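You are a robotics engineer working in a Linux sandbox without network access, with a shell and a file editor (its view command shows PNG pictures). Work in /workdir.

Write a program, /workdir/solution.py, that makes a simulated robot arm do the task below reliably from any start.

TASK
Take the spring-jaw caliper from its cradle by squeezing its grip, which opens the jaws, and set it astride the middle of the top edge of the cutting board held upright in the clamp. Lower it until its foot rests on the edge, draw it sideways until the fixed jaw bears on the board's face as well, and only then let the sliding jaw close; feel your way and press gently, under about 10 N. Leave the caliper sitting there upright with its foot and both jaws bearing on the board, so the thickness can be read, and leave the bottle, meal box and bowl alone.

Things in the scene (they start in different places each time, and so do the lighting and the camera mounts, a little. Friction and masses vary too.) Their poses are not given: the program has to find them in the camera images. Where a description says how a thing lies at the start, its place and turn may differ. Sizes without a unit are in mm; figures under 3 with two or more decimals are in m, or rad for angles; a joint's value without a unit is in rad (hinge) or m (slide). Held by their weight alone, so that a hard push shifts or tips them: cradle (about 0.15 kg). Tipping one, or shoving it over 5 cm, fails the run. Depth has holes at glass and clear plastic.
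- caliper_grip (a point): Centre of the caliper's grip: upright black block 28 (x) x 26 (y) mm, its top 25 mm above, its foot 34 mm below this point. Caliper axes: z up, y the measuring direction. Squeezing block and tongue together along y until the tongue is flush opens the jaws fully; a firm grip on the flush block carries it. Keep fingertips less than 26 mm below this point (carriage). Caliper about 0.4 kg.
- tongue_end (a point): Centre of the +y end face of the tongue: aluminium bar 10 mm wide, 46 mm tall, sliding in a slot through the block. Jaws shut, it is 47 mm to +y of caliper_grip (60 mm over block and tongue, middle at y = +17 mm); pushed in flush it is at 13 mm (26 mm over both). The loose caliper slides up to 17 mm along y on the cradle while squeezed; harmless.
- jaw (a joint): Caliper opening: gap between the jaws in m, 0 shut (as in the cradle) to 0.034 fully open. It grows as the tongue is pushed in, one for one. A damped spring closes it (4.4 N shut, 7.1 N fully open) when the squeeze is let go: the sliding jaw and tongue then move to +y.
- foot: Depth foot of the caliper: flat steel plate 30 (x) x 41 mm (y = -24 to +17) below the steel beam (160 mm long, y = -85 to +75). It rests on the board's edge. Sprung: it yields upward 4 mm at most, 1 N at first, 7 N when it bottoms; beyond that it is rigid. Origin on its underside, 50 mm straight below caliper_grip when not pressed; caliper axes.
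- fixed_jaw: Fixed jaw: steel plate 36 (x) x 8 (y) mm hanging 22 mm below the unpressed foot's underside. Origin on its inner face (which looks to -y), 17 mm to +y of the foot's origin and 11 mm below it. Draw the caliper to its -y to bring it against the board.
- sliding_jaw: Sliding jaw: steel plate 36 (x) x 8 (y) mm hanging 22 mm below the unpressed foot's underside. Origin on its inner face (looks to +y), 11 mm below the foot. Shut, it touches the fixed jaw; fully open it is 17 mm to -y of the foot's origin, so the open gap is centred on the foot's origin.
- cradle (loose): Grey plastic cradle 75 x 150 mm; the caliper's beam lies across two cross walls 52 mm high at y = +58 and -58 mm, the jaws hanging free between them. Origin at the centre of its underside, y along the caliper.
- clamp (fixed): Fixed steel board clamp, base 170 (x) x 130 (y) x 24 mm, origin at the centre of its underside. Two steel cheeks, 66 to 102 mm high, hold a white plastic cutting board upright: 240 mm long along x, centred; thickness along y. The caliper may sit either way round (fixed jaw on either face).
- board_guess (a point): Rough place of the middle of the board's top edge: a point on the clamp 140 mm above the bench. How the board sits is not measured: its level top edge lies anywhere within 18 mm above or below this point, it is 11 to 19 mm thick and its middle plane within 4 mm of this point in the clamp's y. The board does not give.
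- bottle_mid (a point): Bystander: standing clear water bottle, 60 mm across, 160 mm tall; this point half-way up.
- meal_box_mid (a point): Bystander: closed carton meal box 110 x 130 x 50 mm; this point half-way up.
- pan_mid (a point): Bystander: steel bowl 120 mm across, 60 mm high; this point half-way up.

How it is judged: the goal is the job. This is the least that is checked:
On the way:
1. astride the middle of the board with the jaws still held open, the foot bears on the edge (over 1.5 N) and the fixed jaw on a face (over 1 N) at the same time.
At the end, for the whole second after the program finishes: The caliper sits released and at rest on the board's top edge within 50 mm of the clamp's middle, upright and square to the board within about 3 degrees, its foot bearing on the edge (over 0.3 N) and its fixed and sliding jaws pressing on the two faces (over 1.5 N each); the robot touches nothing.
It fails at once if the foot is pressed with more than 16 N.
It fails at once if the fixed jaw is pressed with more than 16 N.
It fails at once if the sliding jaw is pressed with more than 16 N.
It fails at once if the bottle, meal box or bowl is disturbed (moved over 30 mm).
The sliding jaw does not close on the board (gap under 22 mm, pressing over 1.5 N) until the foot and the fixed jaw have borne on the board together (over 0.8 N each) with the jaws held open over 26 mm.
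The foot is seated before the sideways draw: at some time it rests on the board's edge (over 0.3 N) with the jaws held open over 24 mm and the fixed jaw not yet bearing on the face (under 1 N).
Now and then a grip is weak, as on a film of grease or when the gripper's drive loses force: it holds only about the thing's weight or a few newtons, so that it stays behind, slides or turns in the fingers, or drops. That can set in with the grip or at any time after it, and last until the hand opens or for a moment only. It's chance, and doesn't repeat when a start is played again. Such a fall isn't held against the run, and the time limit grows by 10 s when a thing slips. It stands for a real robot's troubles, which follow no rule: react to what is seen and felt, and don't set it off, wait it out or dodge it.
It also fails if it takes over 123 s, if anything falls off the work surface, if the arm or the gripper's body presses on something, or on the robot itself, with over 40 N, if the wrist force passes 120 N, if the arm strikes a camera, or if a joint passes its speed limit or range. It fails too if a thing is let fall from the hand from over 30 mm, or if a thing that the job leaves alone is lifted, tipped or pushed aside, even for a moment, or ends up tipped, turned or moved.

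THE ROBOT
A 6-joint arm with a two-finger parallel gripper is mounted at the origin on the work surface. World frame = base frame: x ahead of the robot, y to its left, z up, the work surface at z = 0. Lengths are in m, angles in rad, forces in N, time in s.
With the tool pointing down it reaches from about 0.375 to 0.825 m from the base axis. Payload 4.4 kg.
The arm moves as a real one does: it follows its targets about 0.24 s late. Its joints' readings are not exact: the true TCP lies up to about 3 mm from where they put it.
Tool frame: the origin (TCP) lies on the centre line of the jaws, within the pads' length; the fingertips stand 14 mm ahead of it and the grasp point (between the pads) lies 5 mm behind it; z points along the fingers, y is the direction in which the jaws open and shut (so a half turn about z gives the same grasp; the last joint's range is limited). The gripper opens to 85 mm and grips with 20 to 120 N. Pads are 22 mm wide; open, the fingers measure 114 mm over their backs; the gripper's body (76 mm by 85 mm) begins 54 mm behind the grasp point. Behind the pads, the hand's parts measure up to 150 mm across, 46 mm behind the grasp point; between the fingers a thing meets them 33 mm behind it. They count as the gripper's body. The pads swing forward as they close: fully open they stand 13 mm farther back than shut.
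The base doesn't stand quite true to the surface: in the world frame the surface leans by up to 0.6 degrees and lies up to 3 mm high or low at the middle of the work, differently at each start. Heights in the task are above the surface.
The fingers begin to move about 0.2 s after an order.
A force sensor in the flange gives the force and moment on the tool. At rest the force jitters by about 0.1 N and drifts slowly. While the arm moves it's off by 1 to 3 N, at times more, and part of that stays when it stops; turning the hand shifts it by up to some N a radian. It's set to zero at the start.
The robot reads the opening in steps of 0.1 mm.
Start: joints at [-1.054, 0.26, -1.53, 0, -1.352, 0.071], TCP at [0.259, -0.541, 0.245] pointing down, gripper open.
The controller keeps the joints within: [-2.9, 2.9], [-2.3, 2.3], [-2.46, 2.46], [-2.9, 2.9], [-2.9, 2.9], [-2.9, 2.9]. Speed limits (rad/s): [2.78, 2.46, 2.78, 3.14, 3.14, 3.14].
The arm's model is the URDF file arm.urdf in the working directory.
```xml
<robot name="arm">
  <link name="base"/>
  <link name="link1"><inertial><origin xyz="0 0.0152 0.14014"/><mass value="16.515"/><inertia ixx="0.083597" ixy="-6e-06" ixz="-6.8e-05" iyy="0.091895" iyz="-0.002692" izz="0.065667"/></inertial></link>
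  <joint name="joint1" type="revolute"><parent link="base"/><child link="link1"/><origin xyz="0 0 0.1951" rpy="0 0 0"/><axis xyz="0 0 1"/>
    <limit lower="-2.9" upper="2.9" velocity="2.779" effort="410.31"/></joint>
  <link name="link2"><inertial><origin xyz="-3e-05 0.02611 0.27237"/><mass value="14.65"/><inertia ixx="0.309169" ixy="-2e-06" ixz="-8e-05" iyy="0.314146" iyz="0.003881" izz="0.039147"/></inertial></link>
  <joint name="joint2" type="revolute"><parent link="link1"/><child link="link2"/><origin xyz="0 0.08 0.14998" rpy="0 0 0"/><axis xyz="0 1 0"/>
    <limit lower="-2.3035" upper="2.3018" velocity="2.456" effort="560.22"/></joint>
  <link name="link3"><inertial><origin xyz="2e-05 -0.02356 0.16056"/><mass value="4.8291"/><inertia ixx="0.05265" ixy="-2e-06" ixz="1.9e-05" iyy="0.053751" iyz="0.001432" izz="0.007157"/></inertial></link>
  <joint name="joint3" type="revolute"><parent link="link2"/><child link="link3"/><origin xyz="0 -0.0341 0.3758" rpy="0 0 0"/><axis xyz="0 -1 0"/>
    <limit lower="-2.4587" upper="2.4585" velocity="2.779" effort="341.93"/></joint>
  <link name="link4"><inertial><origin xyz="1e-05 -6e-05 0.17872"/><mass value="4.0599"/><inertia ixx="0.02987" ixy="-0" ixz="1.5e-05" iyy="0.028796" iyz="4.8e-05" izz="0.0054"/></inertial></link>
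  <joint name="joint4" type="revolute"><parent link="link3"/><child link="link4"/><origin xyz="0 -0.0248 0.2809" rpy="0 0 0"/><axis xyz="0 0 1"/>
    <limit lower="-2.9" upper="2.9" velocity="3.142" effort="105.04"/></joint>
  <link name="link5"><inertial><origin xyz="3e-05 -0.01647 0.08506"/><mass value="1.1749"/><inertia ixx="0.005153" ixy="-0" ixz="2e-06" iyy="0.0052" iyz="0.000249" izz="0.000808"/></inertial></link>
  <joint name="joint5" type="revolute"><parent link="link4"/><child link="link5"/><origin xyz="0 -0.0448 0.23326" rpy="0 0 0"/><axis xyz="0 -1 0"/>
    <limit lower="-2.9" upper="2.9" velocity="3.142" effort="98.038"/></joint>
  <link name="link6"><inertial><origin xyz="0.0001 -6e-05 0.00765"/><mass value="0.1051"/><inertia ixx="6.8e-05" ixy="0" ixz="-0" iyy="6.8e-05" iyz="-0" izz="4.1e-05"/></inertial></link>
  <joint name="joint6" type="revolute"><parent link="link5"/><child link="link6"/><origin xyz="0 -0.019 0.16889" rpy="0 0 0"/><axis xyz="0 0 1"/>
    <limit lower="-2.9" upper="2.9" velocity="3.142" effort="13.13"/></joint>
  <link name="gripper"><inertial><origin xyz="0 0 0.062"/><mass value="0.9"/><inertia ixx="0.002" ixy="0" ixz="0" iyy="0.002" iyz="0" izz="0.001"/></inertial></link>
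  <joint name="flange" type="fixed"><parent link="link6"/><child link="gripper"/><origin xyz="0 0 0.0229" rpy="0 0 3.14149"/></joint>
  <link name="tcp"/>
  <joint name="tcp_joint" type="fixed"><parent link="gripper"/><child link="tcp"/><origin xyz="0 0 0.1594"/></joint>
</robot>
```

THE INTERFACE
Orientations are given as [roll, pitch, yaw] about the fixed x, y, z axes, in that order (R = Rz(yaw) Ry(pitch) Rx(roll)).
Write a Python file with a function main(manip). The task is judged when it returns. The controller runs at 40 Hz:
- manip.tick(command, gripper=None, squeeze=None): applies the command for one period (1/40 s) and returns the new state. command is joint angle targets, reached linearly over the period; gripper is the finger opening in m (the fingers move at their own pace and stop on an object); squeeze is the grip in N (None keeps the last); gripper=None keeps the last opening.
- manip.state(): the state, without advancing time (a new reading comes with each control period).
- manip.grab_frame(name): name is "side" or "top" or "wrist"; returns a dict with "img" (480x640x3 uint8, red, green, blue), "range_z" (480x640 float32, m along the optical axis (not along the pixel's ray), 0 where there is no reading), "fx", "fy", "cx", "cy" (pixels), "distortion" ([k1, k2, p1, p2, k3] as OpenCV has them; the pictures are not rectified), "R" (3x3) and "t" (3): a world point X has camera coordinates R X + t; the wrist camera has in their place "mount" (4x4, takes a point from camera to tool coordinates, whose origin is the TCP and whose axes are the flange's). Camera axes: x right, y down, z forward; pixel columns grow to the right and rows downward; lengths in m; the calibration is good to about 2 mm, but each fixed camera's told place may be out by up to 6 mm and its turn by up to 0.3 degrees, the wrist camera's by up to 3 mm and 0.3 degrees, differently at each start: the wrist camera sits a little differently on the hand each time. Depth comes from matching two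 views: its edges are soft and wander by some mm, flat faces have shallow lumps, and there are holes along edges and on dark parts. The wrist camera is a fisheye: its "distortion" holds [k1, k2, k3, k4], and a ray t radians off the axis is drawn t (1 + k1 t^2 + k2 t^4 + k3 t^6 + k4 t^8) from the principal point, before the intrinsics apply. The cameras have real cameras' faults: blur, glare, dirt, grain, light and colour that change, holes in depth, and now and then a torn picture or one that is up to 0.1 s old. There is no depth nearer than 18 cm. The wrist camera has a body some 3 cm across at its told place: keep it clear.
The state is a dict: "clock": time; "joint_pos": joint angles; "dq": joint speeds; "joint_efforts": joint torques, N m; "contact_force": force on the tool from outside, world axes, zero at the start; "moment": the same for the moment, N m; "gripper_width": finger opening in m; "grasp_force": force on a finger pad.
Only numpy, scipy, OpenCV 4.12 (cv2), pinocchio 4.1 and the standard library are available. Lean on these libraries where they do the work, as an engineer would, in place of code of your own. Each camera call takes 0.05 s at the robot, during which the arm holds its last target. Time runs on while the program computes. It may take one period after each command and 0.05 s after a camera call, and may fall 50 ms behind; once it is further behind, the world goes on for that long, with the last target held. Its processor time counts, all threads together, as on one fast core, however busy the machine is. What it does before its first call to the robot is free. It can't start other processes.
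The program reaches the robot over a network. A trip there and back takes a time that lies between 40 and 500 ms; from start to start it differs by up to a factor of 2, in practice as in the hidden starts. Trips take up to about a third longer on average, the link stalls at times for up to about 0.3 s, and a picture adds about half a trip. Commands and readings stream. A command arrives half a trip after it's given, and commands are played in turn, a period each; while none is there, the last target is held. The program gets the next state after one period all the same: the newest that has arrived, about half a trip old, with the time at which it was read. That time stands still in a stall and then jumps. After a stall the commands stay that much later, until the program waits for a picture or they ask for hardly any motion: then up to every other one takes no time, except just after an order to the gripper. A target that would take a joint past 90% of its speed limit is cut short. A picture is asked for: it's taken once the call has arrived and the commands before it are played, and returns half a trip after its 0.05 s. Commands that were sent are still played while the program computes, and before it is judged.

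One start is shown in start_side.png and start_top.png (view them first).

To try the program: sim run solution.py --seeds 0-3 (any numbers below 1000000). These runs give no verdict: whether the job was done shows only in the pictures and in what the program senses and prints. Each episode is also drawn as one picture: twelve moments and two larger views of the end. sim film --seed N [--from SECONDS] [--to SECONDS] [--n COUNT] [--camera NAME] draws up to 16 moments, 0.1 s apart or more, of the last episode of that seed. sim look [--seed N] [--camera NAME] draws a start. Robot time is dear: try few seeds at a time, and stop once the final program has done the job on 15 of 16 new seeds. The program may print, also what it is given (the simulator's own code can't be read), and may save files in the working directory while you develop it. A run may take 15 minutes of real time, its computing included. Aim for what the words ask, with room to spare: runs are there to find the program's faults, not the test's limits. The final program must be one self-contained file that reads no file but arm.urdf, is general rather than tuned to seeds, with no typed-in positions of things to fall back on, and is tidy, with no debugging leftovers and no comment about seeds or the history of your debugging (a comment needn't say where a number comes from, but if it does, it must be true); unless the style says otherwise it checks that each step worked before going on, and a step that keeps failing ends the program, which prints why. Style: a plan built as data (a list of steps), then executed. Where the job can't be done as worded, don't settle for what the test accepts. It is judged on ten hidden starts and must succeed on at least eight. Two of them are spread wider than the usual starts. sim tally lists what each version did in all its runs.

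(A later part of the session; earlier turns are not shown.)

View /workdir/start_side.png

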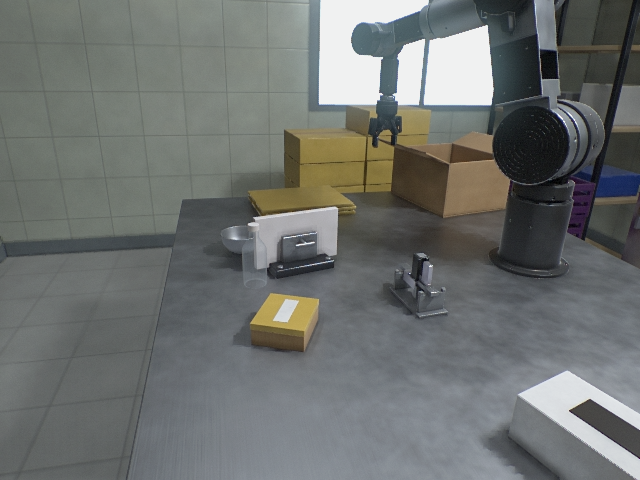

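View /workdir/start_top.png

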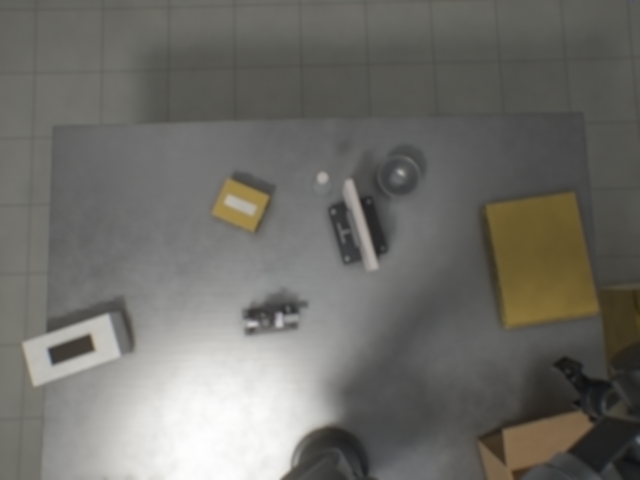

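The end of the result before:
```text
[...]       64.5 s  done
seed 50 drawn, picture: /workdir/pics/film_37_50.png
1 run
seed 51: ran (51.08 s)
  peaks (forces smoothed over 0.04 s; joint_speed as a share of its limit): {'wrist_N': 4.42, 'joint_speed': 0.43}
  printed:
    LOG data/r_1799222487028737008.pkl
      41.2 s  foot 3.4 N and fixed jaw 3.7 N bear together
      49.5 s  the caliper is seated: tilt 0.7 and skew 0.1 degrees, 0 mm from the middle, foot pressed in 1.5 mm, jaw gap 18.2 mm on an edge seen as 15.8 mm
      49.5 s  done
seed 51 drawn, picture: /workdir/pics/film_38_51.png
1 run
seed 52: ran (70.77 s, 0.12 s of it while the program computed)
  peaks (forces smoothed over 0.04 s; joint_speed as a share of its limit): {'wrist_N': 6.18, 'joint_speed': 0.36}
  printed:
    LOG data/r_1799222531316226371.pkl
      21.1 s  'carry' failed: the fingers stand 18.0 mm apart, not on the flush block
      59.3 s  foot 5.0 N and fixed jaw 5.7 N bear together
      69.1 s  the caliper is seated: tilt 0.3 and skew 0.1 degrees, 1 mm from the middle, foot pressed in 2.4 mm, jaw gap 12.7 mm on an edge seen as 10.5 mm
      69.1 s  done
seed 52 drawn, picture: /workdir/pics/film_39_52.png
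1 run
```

```bash
cd /workdir; cat solution.py; awk 'length>120' solution.py
```

```text
"""Take a spring-jaw caliper from its cradle and leave it measuring a clamped cutting board.

The job is the list PLAN near the end of the file; main() executes it. Poses are 4x4 matrices in
the world frame. A caliper pose has its origin at caliper_grip; a board pose has its origin at the
middle of the top edge, x along the edge and z up. Units are m, rad, N and s.
"""
from collections import Counter, deque, namedtuple

import cv2
import numpy as np
import pinocchio as pin
from scipy.spatial.transform import Rotation

# Robot
DT = 1 / 40
OPEN = 0.085
SQUEEZE = 70.0
FIRM = 0.8 * SQUEEZE
JOINT_LIMITS = np.array([2.9, 2.3, 2.46, 2.9, 2.9, 2.9]) - 0.03
CAMERA_IN_HAND = np.array([0.064, 0.023, -0.129])
TRAVEL_HEIGHT = 0.27      # of the TCP: the carried caliper clears the board and the bottle

# Caliper and board
FLUSH = 0.026             # width over block and tongue with the jaws fully open
FULL_GAP = 0.034
BLOCK_TOP = 0.025         # above caliper_grip
TONGUE_TOP = 0.0185       # above caliper_grip
BEAM_TOP = 0.0325         # below caliper_grip
BEAM_ENDS = (-0.085, 0.075)
FOOT_DROP = 0.050         # below caliper_grip
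JAW_LENGTH = 0.022
FOOT_PRELOAD = 1.0
FOOT_STIFFNESS = 1500.0
BOARD_LENGTH = 0.240

# Handling
GRASP_HEIGHT = 0.013      # TCP above caliper_grip: keeps the held beam within the depth camera's range
CRADLE_SLIDE = 0.023      # the open caliper's carriage clears the cradle's wall this far to +y
CLAMPED = 0.018           # ordered width that brings the full squeeze onto the block
EASED = 0.0259            # fingers just keep the tongue flush, and the caliper can rock between them
HOVER = 0.045             # foot above the edge at the end of the carry
JAW_CLEARANCE = 0.006     # fixed jaw to board while lowering
FOOT_FORCE = 3.8          # about the caliper's weight, so that it does not sink or rise when let go
JAW_FORCE = 1.5           # over and above what the foot's friction can account for
FOOT_FRICTION = 0.4
PITCH_NOISE = 0.025       # a smaller turn in the fingers is not told apart from depth noise
PICTURE_TRIES = 3
MAX_FAILURES = 3

MODEL = pin.buildModelFromUrdf("arm.urdf")
DATA = MODEL.createData()
TCP = MODEL.getFrameId("tcp")
RAYS = {}


class StepFailed(Exception):
    """A step's check did not pass."""


def require(ok, why):
    if not ok:
        raise StepFailed(why)


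# ---------------------------------------------------------------- geometry

def fk(q):
    pin.framesForwardKinematics(MODEL, DATA, np.asarray(q, float))
    return DATA.oMf[TCP].homogeneous.copy()


def ik(pose, seed):
    q, goal = np.array(seed, float), pin.SE3(pose)
    for _ in range(50):
        error = pin.log6(pin.SE3(fk(q)).actInv(goal)).vector
        if np.linalg.norm(error) < 1e-7:
            require(np.all(np.abs(q) < JOINT_LIMITS), "a joint would pass its range")
            return q
        step = np.linalg.lstsq(pin.computeFrameJacobian(MODEL, DATA, q, TCP), error, rcond=1e-4)[0]
        q += step * min(1.0, 0.3 / np.abs(step).max())
    raise StepFailed("the pose is out of reach")


def frame(origin, y, z=(0, 0, 1)):
    """The pose with this z axis whose y axis lies as near to the given one as it can."""
    z = np.asarray(z, float) / np.linalg.norm(z)
    x = np.cross(y, z)
    x /= np.linalg.norm(x)
    pose = np.eye(4)
    pose[:3] = np.c_[x, np.cross(z, x), z, origin]
    return pose


def shifted(pose, x=0.0, y=0.0, z=0.0):
    """The pose moved along its own axes."""
    moved = pose.copy()
    moved[:3, 3] += pose[:3, :3] @ [x, y, z]
    return moved


def local(pose, points):
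    return (points - pose[:3, 3]) @ pose[:3, :3]


def hand_over(pose):
    """The hand pointing down the pose's z, opening along its y, with the camera ahead of it."""
    hand = frame(pose[:3, 3], pose[:3, 1], -pose[:3, 2])
    if hand[0, 0] < 0:
        hand[:3, :2] *= -1
    return hand


def viewpoint(pose, height, ahead=0.0):
    """The hand pose that puts the wrist camera above the pose's origin."""
    return shifted(hand_over(pose), *([ahead, 0, -height] - CAMERA_IN_HAND))


def pad_retreat(width):
    """How far the pads, which swing on an arc, stand behind their place on the flush block."""
    reach = np.sqrt(0.057 ** 2 - (np.array([FLUSH, width]) / 2 - 0.006) ** 2)
    return reach[0] - reach[1]


# ---------------------------------------------------------------- perception

def point_cloud(picture, hand=np.eye(4)):
    depth = picture["range_z"]
    key = (picture["fx"], picture["fy"])
    if key not in RAYS:
        camera = np.array([[picture["fx"], 0, picture["cx"]], [0, picture["fy"], picture["cy"]], [0, 0, 1]])
        pixels = np.indices(depth.shape[::-1], float).T.reshape(-1, 1, 2)
        undistort = cv2.fisheye.undistortPoints if "mount" in picture else cv2.undistortPoints
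        flat = undistort(pixels, camera, np.asarray(picture["distortion"], float))
        RAYS[key] = np.dstack([flat.reshape(*depth.shape, 2), np.ones(depth.shape)])
    points = RAYS[key][depth > 0] * depth[depth > 0, None]
    if "mount" in picture:
        return local(np.linalg.inv(hand @ picture["mount"]), points)
    return (points - picture["t"]) @ picture["R"]


def within(points, x=None, y=None, z=None):
    """The points inside the given (low, high) ranges."""
    for axis, span in enumerate((x, y, z)):
        if span is not None:
            points = points[(points[:, axis] > span[0]) & (points[:, axis] < span[1])]
    return points


def around(points, pose, radius):
    return points[np.linalg.norm(points[:, :2] - pose[:2, 3], axis=1) < radius]


def fit_plane(points, bands):
    """A pose on the roughly level plane through most of the points, refitted in narrowing bands."""
    design = np.c_[points[:, :2], np.ones(len(points))]
    residual = points[:, 2] - np.median(points[:, 2])
    for band in bands:
        keep = np.abs(residual) < band
        plane = np.linalg.lstsq(design[keep], points[keep, 2], rcond=None)[0]
        residual = points[:, 2] - design @ plane
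    return frame([0, 0, plane[2]], [0, 1, 0], [-plane[0], -plane[1], 1])


def fit_bench(points):
    low = within(points, z=(-0.04, 0.04))[::5]
    require(len(low) > 300, "the bench is not in view")
    return fit_plane(low, (0.015, 0.008, 0.005, 0.004))


def clusters(points, cell, least):
    """Groups of at least `least` points that hang together seen from above, largest first."""
    if len(points) < least:
        return []
    index = ((points[:, :2] - points[:, :2].min(axis=0)) / cell).astype(int)
    grid = np.zeros(index.max(axis=0) + 1, np.uint8)
    grid[tuple(index.T)] = 1
    labels = cv2.connectedComponents(grid)[1][tuple(index.T)]
    counts = np.bincount(labels)
    return [points[labels == i] for i in np.argsort(-counts) if counts[i] >= least]


def outline(points):
    """Centre pose (y along the long side), width and length of a level patch."""
    along = np.r_[np.linalg.eigh(np.cov(points[:, :2].T))[1][:, 1], 0]
    pose = frame(points.mean(axis=0), along)
    low, high = np.percentile(local(pose, points)[:, :2], [1, 99], axis=0)
    return shifted(pose, *(low + high) / 2), *((high - low) / 0.98)


def work_area(points):
    """The points in front of the robot, with z measured from the bench."""
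    reach = np.hypot(points[:, 0], points[:, 1])
    points = points[(reach > 0.25) & (reach < 0.95) & (points[:, 0] > 0.1)]
    return local(fit_bench(points), points)


def crests(points):
    """Outlines of the tops of things that stand about as high as the board or the caliper's grip."""
    for blob in clusters(within(points, z=(0.092, 0.25)), 0.012, 30):
        top = np.percentile(blob[:, 2], 90)
        pose, width, length = outline(blob[blob[:, 2] > top - 0.025])
        pose[2, 3] = top
        if top < 0.175:
            yield pose, width, length


def spot_board(points):
    """Rough pose of the board in the top camera's view: a long, thin crest."""
    found = [(abs(length - BOARD_LENGTH), pose) for pose, width, length in crests(work_area(points))
             if abs(length - BOARD_LENGTH) < 0.04 and width < 0.045 and pose[2, 3] > 0.105]
    require(found, "no board in the top picture")
    pose = min(found, key=lambda entry: entry[0])[1]
    return frame(pose[:3, 3], pose[:3, 0])


def spot_caliper(points):
    """Rough pose of the caliper in the top camera's view: a small crest on a long, narrow body."""
    points = work_area(points)
    found = []
    for crest, width, length in crests(points):
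        if length < 0.09 and width < 0.05 and 0.1 < crest[2, 3] < 0.14:
            body, _, extent = outline(within(around(points, crest, 0.09), z=(0.04, 0.14)))
            found.append((abs(extent - np.ptp(BEAM_ENDS)), frame(crest[:3, 3], body[:3, 1])))
    require(found, "no upright caliper in the top picture")
    return shifted(min(found, key=lambda entry: entry[0])[1], z=-BLOCK_TOP)


def fit_board(points, rough):
    """Pose and thickness of the board from a close view of its top edge."""
    points = around(points, rough, 0.22)
    bench = fit_bench(points)
    near = within(local(rough, points), (-0.15, 0.15), (-0.03, 0.03), (-0.025, 0.025))
    require(len(near) > 800, "the board's edge is not in view")
    near = local(np.linalg.inv(rough) @ bench, near)
    edge = near[np.abs(near[:, 2] - np.median(near[:, 2])) < 0.0025]
    pose, thickness, length = outline(edge)
    require(abs(length - BOARD_LENGTH) < 0.03 and 0.009 < thickness < 0.022,
            f"an edge of {length:.3f} by {thickness:.3f} m is not the board's")
    return bench @ frame(pose[:3, 3], pose[:3, 0]), thickness


def fit_grip(points, rough):
    """Pose and jaw gap of the free, upright caliper from a close view of its block and tongue."""
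    tall = within(local(rough, points), (-0.06, 0.06), (-0.07, 0.07), (0.005, 0.055))
    require(len(tall) > 400, "the caliper's grip is not in view")
    top = np.median(tall[:, 2])
    blocks = clusters(within(tall, z=(top - 0.003, top + 0.003)), 0.002, 300)
    require(blocks, "the grip block is not in view")
    pose = frame(blocks[0].mean(axis=0) - [0, 0, BLOCK_TOP], [0, 1, 0])
    level = within(local(pose, tall), z=(TONGUE_TOP - 0.003, TONGUE_TOP + 0.003))
    tongues = clusters(level[np.hypot(level[:, 0], level[:, 1]) > 0.02], 0.002, 30)
    require(tongues, "the tongue is not in view")
    gap = FULL_GAP + FLUSH / 2 - np.percentile(np.linalg.norm(tongues[0][:, :2], axis=1), 99)
    return rough @ pose @ frame([0, 0, 0], tongues[0].mean(axis=0)), gap


def beam_patch(points, y):
    """The points on top of the beam within this range of y, and the middle of that patch."""
    patch = within(points, y=y)
    require(len(patch) > 40, "an end of the beam is not where it should be")
    level = np.percentile(patch[:, 2], 70)
    patch = within(patch, z=(level - 0.005, level + 0.004))
    patch = patch[np.abs(local(fit_plane(patch, (0.003, 0.0015)), patch)[:, 2]) < 0.0015]
    require(len(patch) > 30, "an end of the beam is not flat enough to measure")
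    return patch, np.mean(np.percentile(patch, [4, 96], axis=0), axis=0)


def fit_beam(points, rough):
    """Pose of the caliper from the two ends of its beam, given one good to a few mm along y."""
    points = within(local(rough, points), (-0.04, 0.04), (-0.1, 0.1), (-BEAM_TOP - 0.03, -BEAM_TOP + 0.012))
    nose, nose_middle = beam_patch(points, (0.052, 0.085))
    offset = np.percentile(nose[:, 1], 99) - BEAM_ENDS[1]
    points = within(points, x=(nose_middle[0] - 0.02, nose_middle[0] + 0.02),
                    z=(nose_middle[2] - 0.01, nose_middle[2] + 0.01))
    tail, tail_middle = beam_patch(points, (offset - 0.09, offset - 0.077))
    tail_offset = np.percentile(tail[:, 1], 2) - BEAM_ENDS[0]
    require(abs(offset - tail_offset) < 0.005, "the beam's ends are not both in view")
    along = nose_middle - tail_middle
    origin = tail_middle + along * ((offset + tail_offset) / 2 - tail_middle[1]) / along[1]
    axis = frame(origin, along, np.cross([1, 0, 0], along))
    flat = within(local(axis, np.vstack([nose, tail])), x=(-0.0075, 0.0075))
    require(len(flat) > 40, "too little of the beam is in view")
    roll = np.polyfit(flat[:, 0], flat[:, 2], 1)[0]
    return shifted(rough @ axis @ frame([0, 0, 0], [0, 1, 0], [-roll, 0, 1]), z=BEAM_TOP)


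# ---------------------------------------------------------------- the arm

class Arm:
    """Streams Cartesian targets and keeps the latest readings."""

    def __init__(self, manip):
        self.manip = manip
        self.state = manip.state()
        self.q = np.array(self.state["joint_pos"], float)
        self.target = fk(self.q)
        self.forces = deque([self.state["contact_force"]], maxlen=20)
        self.stale_ticks = 0

    @property
    def pose(self):
        return fk(self.state["joint_pos"])

    @property
    def width(self):
        return self.state["gripper_width"]

    def force(self, samples=4):
        return np.mean(list(self.forces)[-samples:], axis=0)

    def tick(self, target=None, gripper=None):
        if target is not None:
            self.q, self.target = ik(target, self.q), target
        clock = self.state["clock"]
        self.state = self.manip.tick(self.q, gripper=gripper, squeeze=None if gripper is None else SQUEEZE)
        if self.state["clock"] > clock:
            self.forces.append(self.state["contact_force"])
            self.stale_ticks = 0
        else:
            self.stale_ticks += 1

    def wait_for(self, condition, seconds):
        """Hold still until condition(), or until the readings have advanced by this long (then False)."""
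        end = self.state["clock"] + seconds
        while self.state["clock"] < end:
            self.tick()
            if condition():
                return True
        return False

    def wait(self, seconds):
        self.wait_for(lambda: False, seconds)

    def settle(self):
        """Hold still until the arm has caught up with its target."""
        self.wait_for(lambda: np.linalg.norm(self.pose[:3, 3] - self.target[:3, 3]) < 0.0012
                      and np.abs(self.state["dq"]).max() < 0.012, 2.5)

    def move(self, goal, speed=0.25, check=None):
        """Minimum-jerk straight move at this mean speed; check() is called every period."""
        start = self.target
        shift = goal[:3, 3] - start[:3, 3]
        turn = Rotation.from_matrix(goal[:3, :3] @ start[:3, :3].T).as_rotvec()
        if np.linalg.norm(shift) + 0.1 * np.linalg.norm(turn) < 1e-4:
            return
        ticks = round(max(np.linalg.norm(shift) / speed, np.linalg.norm(turn) / 0.7, 0.6) / DT)
        for u in np.arange(1, ticks + 1) / ticks:
            s = u ** 3 * (10 - 15 * u + 6 * u * u)
            pose = np.eye(4)
            pose[:3, :3] = Rotation.from_rotvec(s * turn).as_matrix() @ start[:3, :3]
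            pose[:3, 3] = start[:3, 3] + s * shift
            self.tick(pose)
            if check:
                check()

    def travel(self, goal, speed=0.25, check=None):
        """Go up, across and down to the goal, and settle there."""
        for pose, pace in ((self.target, speed / 2), (goal, speed)):
            via = pose.copy()
            via[2, 3] = max(TRAVEL_HEIGHT, pose[2, 3])
            self.move(via, pace, check)
        self.move(goal, speed / 2, check)
        self.settle()

    def creep(self, velocity, seconds, arrived):
        """Follow velocity() until arrived(), pausing while the link stalls; False if time runs out."""
        while seconds > 0:
            if arrived():
                return True
            step = DT if self.stale_ticks < 2 else 0.0
            target = self.target.copy()
            target[:3, 3] += step * velocity()
            self.tick(target)
            seconds -= step
        return False

    def see(self, camera, fit, in_hand=False):
        """fit() applied to a point cloud in the world frame or the hand's; a bad picture is retaken."""
        for attempt in range(PICTURE_TRIES):
            picture = self.manip.grab_frame(camera)
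            self.tick()
            try:
                return fit(point_cloud(picture, np.eye(4) if in_hand else self.pose))
            except StepFailed:
                if attempt == PICTURE_TRIES - 1:
                    raise


# ---------------------------------------------------------------- the steps

class Job:
    """The steps of the plan and what they have found out so far."""

    def __init__(self, manip):
        self.arm = Arm(manip)
        self.home = self.arm.target
        self.board = self.thickness = None
        self.caliper = self.gap = None   # where the free caliper was last seen, and its jaw gap
        self.berth = None                # where it fits into the cradle with its jaws open
        self.held = None                 # its pose in the hand
        self.seat = None                 # its pose when the foot just touches the edge, before the draw
        self.free_force = None           # the force reading while it hangs free
        self.touch_height = None         # the hand's height at which the foot starts to yield

    def note(self, text):
        print(f"{self.arm.state['clock']:6.1f} s  {text}")

    def hand_for(self, caliper):
        return caliper @ np.linalg.inv(self.held)

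    def load(self, samples=4):
        """The board's force on the held caliper, in the caliper's axes."""
        return (self.arm.force(samples) - self.free_force) @ self.seat[:3, :3]

    def height(self):
        return local(self.seat, self.arm.pose[:3, 3])[2]

    def foot_force(self):
        """The foot spring's force from its travel: unlike load(), free of the jaw's friction."""
        return FOOT_PRELOAD + FOOT_STIFFNESS * (self.touch_height - self.height())

    def check_grip(self):
        require(abs(self.arm.width - FLUSH) < 0.003,
                f"the fingers stand {1000 * self.arm.width:.1f} mm apart, not on the flush block")

    def check_firm(self):
        self.check_grip()
        require(self.arm.state["grasp_force"] > FIRM, f"the grip is only {self.arm.state['grasp_force']:.0f} N")

    def measure_hold(self, slip_allowed):
        """Measure how the caliper sits in the hand. This also takes out the camera's mounting error."""
        self.check_grip()
        across = [0, np.sign(self.held[1, 1]), 0]
        nominal = frame([0, 0, GRASP_HEIGHT], across, [0, 0, -1])
        fits = []
        while not fits or (len(fits) < 4 and abs(np.mean(fits, axis=0)[0, 2]) > PITCH_NOISE):
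            fits.append(self.arm.see("wrist", lambda points: fit_beam(points, nominal), in_hand=True))
        beam = shifted(np.mean(fits, axis=0), z=-BEAM_TOP)
        pitch = beam[0, 2] if abs(beam[0, 2]) > PITCH_NOISE else 0.0
        self.held = shifted(frame(beam[:3, 3], across, [pitch, 0, -1]), z=BEAM_TOP)
        slip = self.held[2, 3] - GRASP_HEIGHT
        require(slip < slip_allowed, f"the caliper has slid {1000 * slip:.0f} mm in the fingers")
        require(abs(pitch) < 0.2, f"the caliper has turned {np.degrees(pitch):.0f} degrees in the fingers")

    def survey(self):
        self.board, self.caliper = self.arm.see("top", lambda points: (spot_board(points), spot_caliper(points)))

    def measure_board(self):
        self.arm.travel(viewpoint(self.board, 0.24, -0.04))
        board, self.thickness = self.arm.see("wrist", lambda points: fit_board(points, self.board))
        # The hand comes back the same way round, so that the camera's errors cancel.
        across = board[:3, 1] * np.sign(board[:3, 1] @ self.arm.target[:3, 1])
        self.board = frame(board[:3, 3], across, board[:3, 2])

    def measure_caliper(self):
        self.arm.travel(viewpoint(self.caliper, 0.235, 0.01))
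        rough = frame(self.caliper[:3, 3], self.caliper[:3, 1], self.board[:3, 2])
        self.caliper, self.gap = self.arm.see("wrist", lambda points: fit_grip(points, rough))

    def squeeze(self):
        """Close on block and tongue, rising so that the swinging pads do not press the caliper down."""
        arm, caliper = self.arm, self.caliper
        if self.berth is None:
            self.berth = shifted(caliper, y=CRADLE_SLIDE)
        if self.gap > 0.006:
            slide = JAW_CLEARANCE
        else:
            slide = np.clip(local(caliper, self.berth[:3, 3])[1], 0, CRADLE_SLIDE)
        span = FLUSH + FULL_GAP - self.gap

        def hand(width):
            y = np.interp(width, [FLUSH, span], [slide, (span - FLUSH) / 2])
            return hand_over(shifted(caliper, y=y, z=GRASP_HEIGHT - pad_retreat(width)))

        self.held = np.linalg.inv(hand(FLUSH)) @ shifted(caliper, y=slide)
        arm.move(shifted(hand(OPEN), z=-0.04), 0.12)
        arm.move(hand(OPEN), 0.04)
        arm.settle()
        for width in np.arange(OPEN, FLUSH, -0.025 * DT):
            arm.tick(hand(width), gripper=width)
        arm.tick(hand(FLUSH), gripper=CLAMPED)
        arm.wait_for(lambda: arm.state["grasp_force"] > FIRM, 1.8)
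        self.check_firm()

    def lift(self):
        self.arm.move(shifted(self.arm.target, z=-0.015), 0.02)
        self.arm.settle()
        self.measure_hold(slip_allowed=0.003)
        self.check_firm()

    def carry(self):
        edge = frame(self.board[:3, 3], self.board[:3, 1] * np.sign(self.held[1, 1]), self.board[:3, 2])
        self.seat = shifted(edge, y=self.thickness / 2 + JAW_CLEARANCE - FULL_GAP / 2, z=FOOT_DROP)
        self.arm.travel(self.hand_for(shifted(self.seat, z=HOVER)), 0.18, self.check_grip)

    def aim(self):
        self.measure_hold(slip_allowed=0.011)
        self.arm.move(self.hand_for(shifted(self.seat, z=JAW_LENGTH + 0.003)), 0.02, self.check_grip)
        self.arm.settle()

    def seat_foot(self):
        """Lower the jaws astride the board, slowly enough for the foot's spring to take up the lag."""
        arm = self.arm

        def above_seat():
            return local(self.seat, (arm.target @ self.held)[:3, 3])[2]

        def velocity():
            return -self.seat[:3, 2] * (0.0035 if above_seat() > 0.003 else 0.002)

        def stopped():
            self.check_grip()
            require(above_seat() > -0.006, "the foot did not meet the edge")
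            return self.load()[2] > FOOT_PRELOAD + 0.3

        for _ in range(3):
            arm.wait(0.3)
            self.free_force = arm.force(12)
            arm.creep(velocity, 15, stopped)
            arm.wait(0.9)
            pressed = self.load(8)[2]
            if pressed > FOOT_PRELOAD + 0.3:
                break
        require(FOOT_PRELOAD < pressed < 9, f"the foot bears {pressed:.1f} N")
        require(above_seat() < 0.014, "the caliper met something before its jaws were astride the board")
        self.touch_height = self.height() + (pressed - FOOT_PRELOAD) / FOOT_STIFFNESS

    def draw(self):
        """Ease the grip, which makes the contact soft, and slide on the foot until the fixed jaw bears."""
        arm = self.arm
        bearing = JAW_FORCE + FOOT_FRICTION * FOOT_FORCE

        def drawn():
            return -local(self.seat, (arm.target @ self.held)[:3, 3])[1]

        def velocity():
            _, sideways, pressed = self.load()
            if sideways < JAW_FORCE:
                felt = self.height() + (pressed - FOOT_PRELOAD) / FOOT_STIFFNESS
                self.touch_height += 0.05 * (felt - self.touch_height)
            speed = 0.0 if sideways > bearing else 0.0013 if drawn() < JAW_CLEARANCE - 0.003 else 0.0007
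            return self.seat[:3, :3] @ [0, -speed, 0.0004 * (self.foot_force() - FOOT_FORCE)]

        together = deque(maxlen=round(0.5 / DT))

        def both_bear():
            self.check_grip()
            require(drawn() < JAW_CLEARANCE + 0.007, "the fixed jaw did not meet the face")
            require(self.load()[1] < 10, "the fixed jaw is pressed too hard")
            together.append(self.load()[1] > bearing - 0.3 and self.foot_force() > FOOT_FORCE - 1.2)
            return sum(together) == together.maxlen

        arm.tick(gripper=EASED)
        require(arm.creep(velocity, 18, both_bear), "foot and fixed jaw do not bear together")
        require(drawn() > JAW_CLEARANCE - 0.004, "something other than the board's face stopped the draw")
        self.note(f"foot {self.foot_force():.1f} N and fixed jaw {self.load(8)[1]:.1f} N bear together")

    def close_jaw(self):
        """Open the fingers while the hand follows, so that the block stays put and only the tongue moves."""
        arm = self.arm
        start = arm.target @ self.held
        closed = FLUSH + FULL_GAP - self.thickness
        for width in np.arange(EASED, closed + 0.006, 0.005 * DT):
            opening = min(width, closed)
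            follow = (opening - FLUSH) / 2
            # A head start gets the joints through their friction as they reverse; then the hand
            # trails a little, which keeps the fixed jaw against the face.
            y = max(min(follow + 0.0015, 0.003), follow - 0.0012)
            arm.tick(self.hand_for(shifted(start, y=y, z=-pad_retreat(opening))), gripper=width)
        self.caliper = frame(start[:3, 3], self.seat[:3, 1], self.seat[:3, 2])

    def let_go(self):
        arm = self.arm
        arm.tick(gripper=OPEN)
        require(arm.wait_for(lambda: arm.width > OPEN - 0.003, 3.0), "the fingers do not open")
        clear = arm.target.copy()
        clear[2, 3] += 0.04
        arm.move(clear, 0.05)

    def inspect(self):
        self.arm.move(viewpoint(self.caliper, 0.235, 0.01), 0.1)
        self.arm.settle()
        self.arm.see("wrist", self.check_result)

    def check_result(self, points):
        grip, gap = fit_grip(points, self.caliper)
        beam = shifted(fit_beam(points, grip), z=-BEAM_TOP)
        rise = shifted(grip, z=BLOCK_TOP)[:3, 3] - beam[:3, 3]
        lean = np.arcsin([self.seat[:3, 0] @ rise / np.linalg.norm(rise), self.seat[:3, 2] @ beam[:3, 1]])
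        tilt, skew = np.degrees([np.linalg.norm(lean), abs(np.arcsin(self.seat[:3, 0] @ beam[:3, 1]))])
        edge = within(local(self.board, points), (-0.07, 0.07), (-0.004, 0.004), (-0.005, 0.005))
        require(len(edge) > 100, "the board's edge is not in view")
        along, _, above = local(self.board, grip[:3, 3]) - [0, 0, np.median(edge[:, 2]) + FOOT_DROP]
        found = (f"tilt {tilt:.1f} and skew {skew:.1f} degrees, {1000 * abs(along):.0f} mm from the middle, "
                 f"foot pressed in {-1000 * above:.1f} mm, "
                 f"jaw gap {1000 * gap:.1f} mm on an edge seen as {1000 * self.thickness:.1f} mm")
        require(max(tilt, skew) < 2.5 and abs(along) < 0.035 and above < 0.0015
                and abs(gap - self.thickness) < 0.005, f"the caliper is not seated: {found}")
        self.note(f"the caliper is seated: {found}")

    # Ways back to an earlier step

    def clear_view(self):
        self.arm.travel(self.home)

    def find_caliper(self):
        self.clear_view()
        self.caliper = self.arm.see("top", spot_caliper)

    def back_off(self):
        """Lift the caliper off the board with the jaws open."""
        arm = self.arm
        y = local(self.seat, (arm.target @ self.held)[:3, 3])[1]
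        arm.move(self.hand_for(shifted(arm.target @ self.held, y=-y)), 0.01)
        arm.settle()
        arm.tick(gripper=CLAMPED)
        arm.move(self.hand_for(shifted(self.seat, z=HOVER)), 0.03)
        arm.settle()

    def set_back(self):
        """Return a badly held caliper to the cradle; with empty fingers, just open them."""
        arm = self.arm
        arm.settle()
        if arm.width > FLUSH - 0.004:
            hand = self.hand_for(self.berth)
            if np.linalg.norm(hand[:2, 3] - arm.target[:2, 3]) > 0.02:
                arm.travel(self.hand_for(shifted(self.berth, z=0.025)), 0.18)
            arm.tick(gripper=max(EASED, arm.width))
            arm.wait(0.5)
            hanging = arm.force(8)[2]
            seconds = (arm.target[2, 3] - hand[2, 3]) / 0.008
            arm.creep(lambda: -0.008 * self.berth[:3, 2], seconds, lambda: arm.force()[2] > hanging + 3)
        self.caliper = self.berth
        self.let_go()


# ---------------------------------------------------------------- the plan

# When a step fails, its recovery (if any) is run and the plan goes on at the step named in resume.
Step = namedtuple("Step", "name action recovery resume")
PLAN = [
    Step("survey", Job.survey, None, "survey"),
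    Step("measure board", Job.measure_board, Job.clear_view, "survey"),
    Step("measure caliper", Job.measure_caliper, Job.find_caliper, "measure caliper"),
    Step("squeeze", Job.squeeze, Job.let_go, "measure caliper"),
    Step("lift", Job.lift, Job.set_back, "measure caliper"),
    Step("carry", Job.carry, Job.set_back, "measure caliper"),
    Step("aim", Job.aim, Job.set_back, "measure caliper"),
    Step("seat foot", Job.seat_foot, Job.back_off, "aim"),
    Step("draw", Job.draw, Job.back_off, "aim"),
    Step("close jaw", Job.close_jaw, Job.let_go, "inspect"),
    Step("let go", Job.let_go, None, "let go"),
    Step("inspect", Job.inspect, None, "measure caliper"),
]


def main(manip):
    job = Job(manip)
    names = [step.name for step in PLAN]
    failures = Counter()
    index = 0
    while index < len(PLAN):
        step = PLAN[index]
        try:
            step.action(job)
            index += 1
        except StepFailed as why:
            job.note(f"'{step.name}' failed: {why}")
            failures[step.name] += 1
            try:
                if step.recovery:
                    step.recovery(job)
                require(failures[step.name] < MAX_FAILURES, f"'{step.name}' keeps failing")
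            except StepFailed as reason:
                job.note(f"giving up: {reason}")
                return
            index = names.index(step.resume)
    job.note("done")
```

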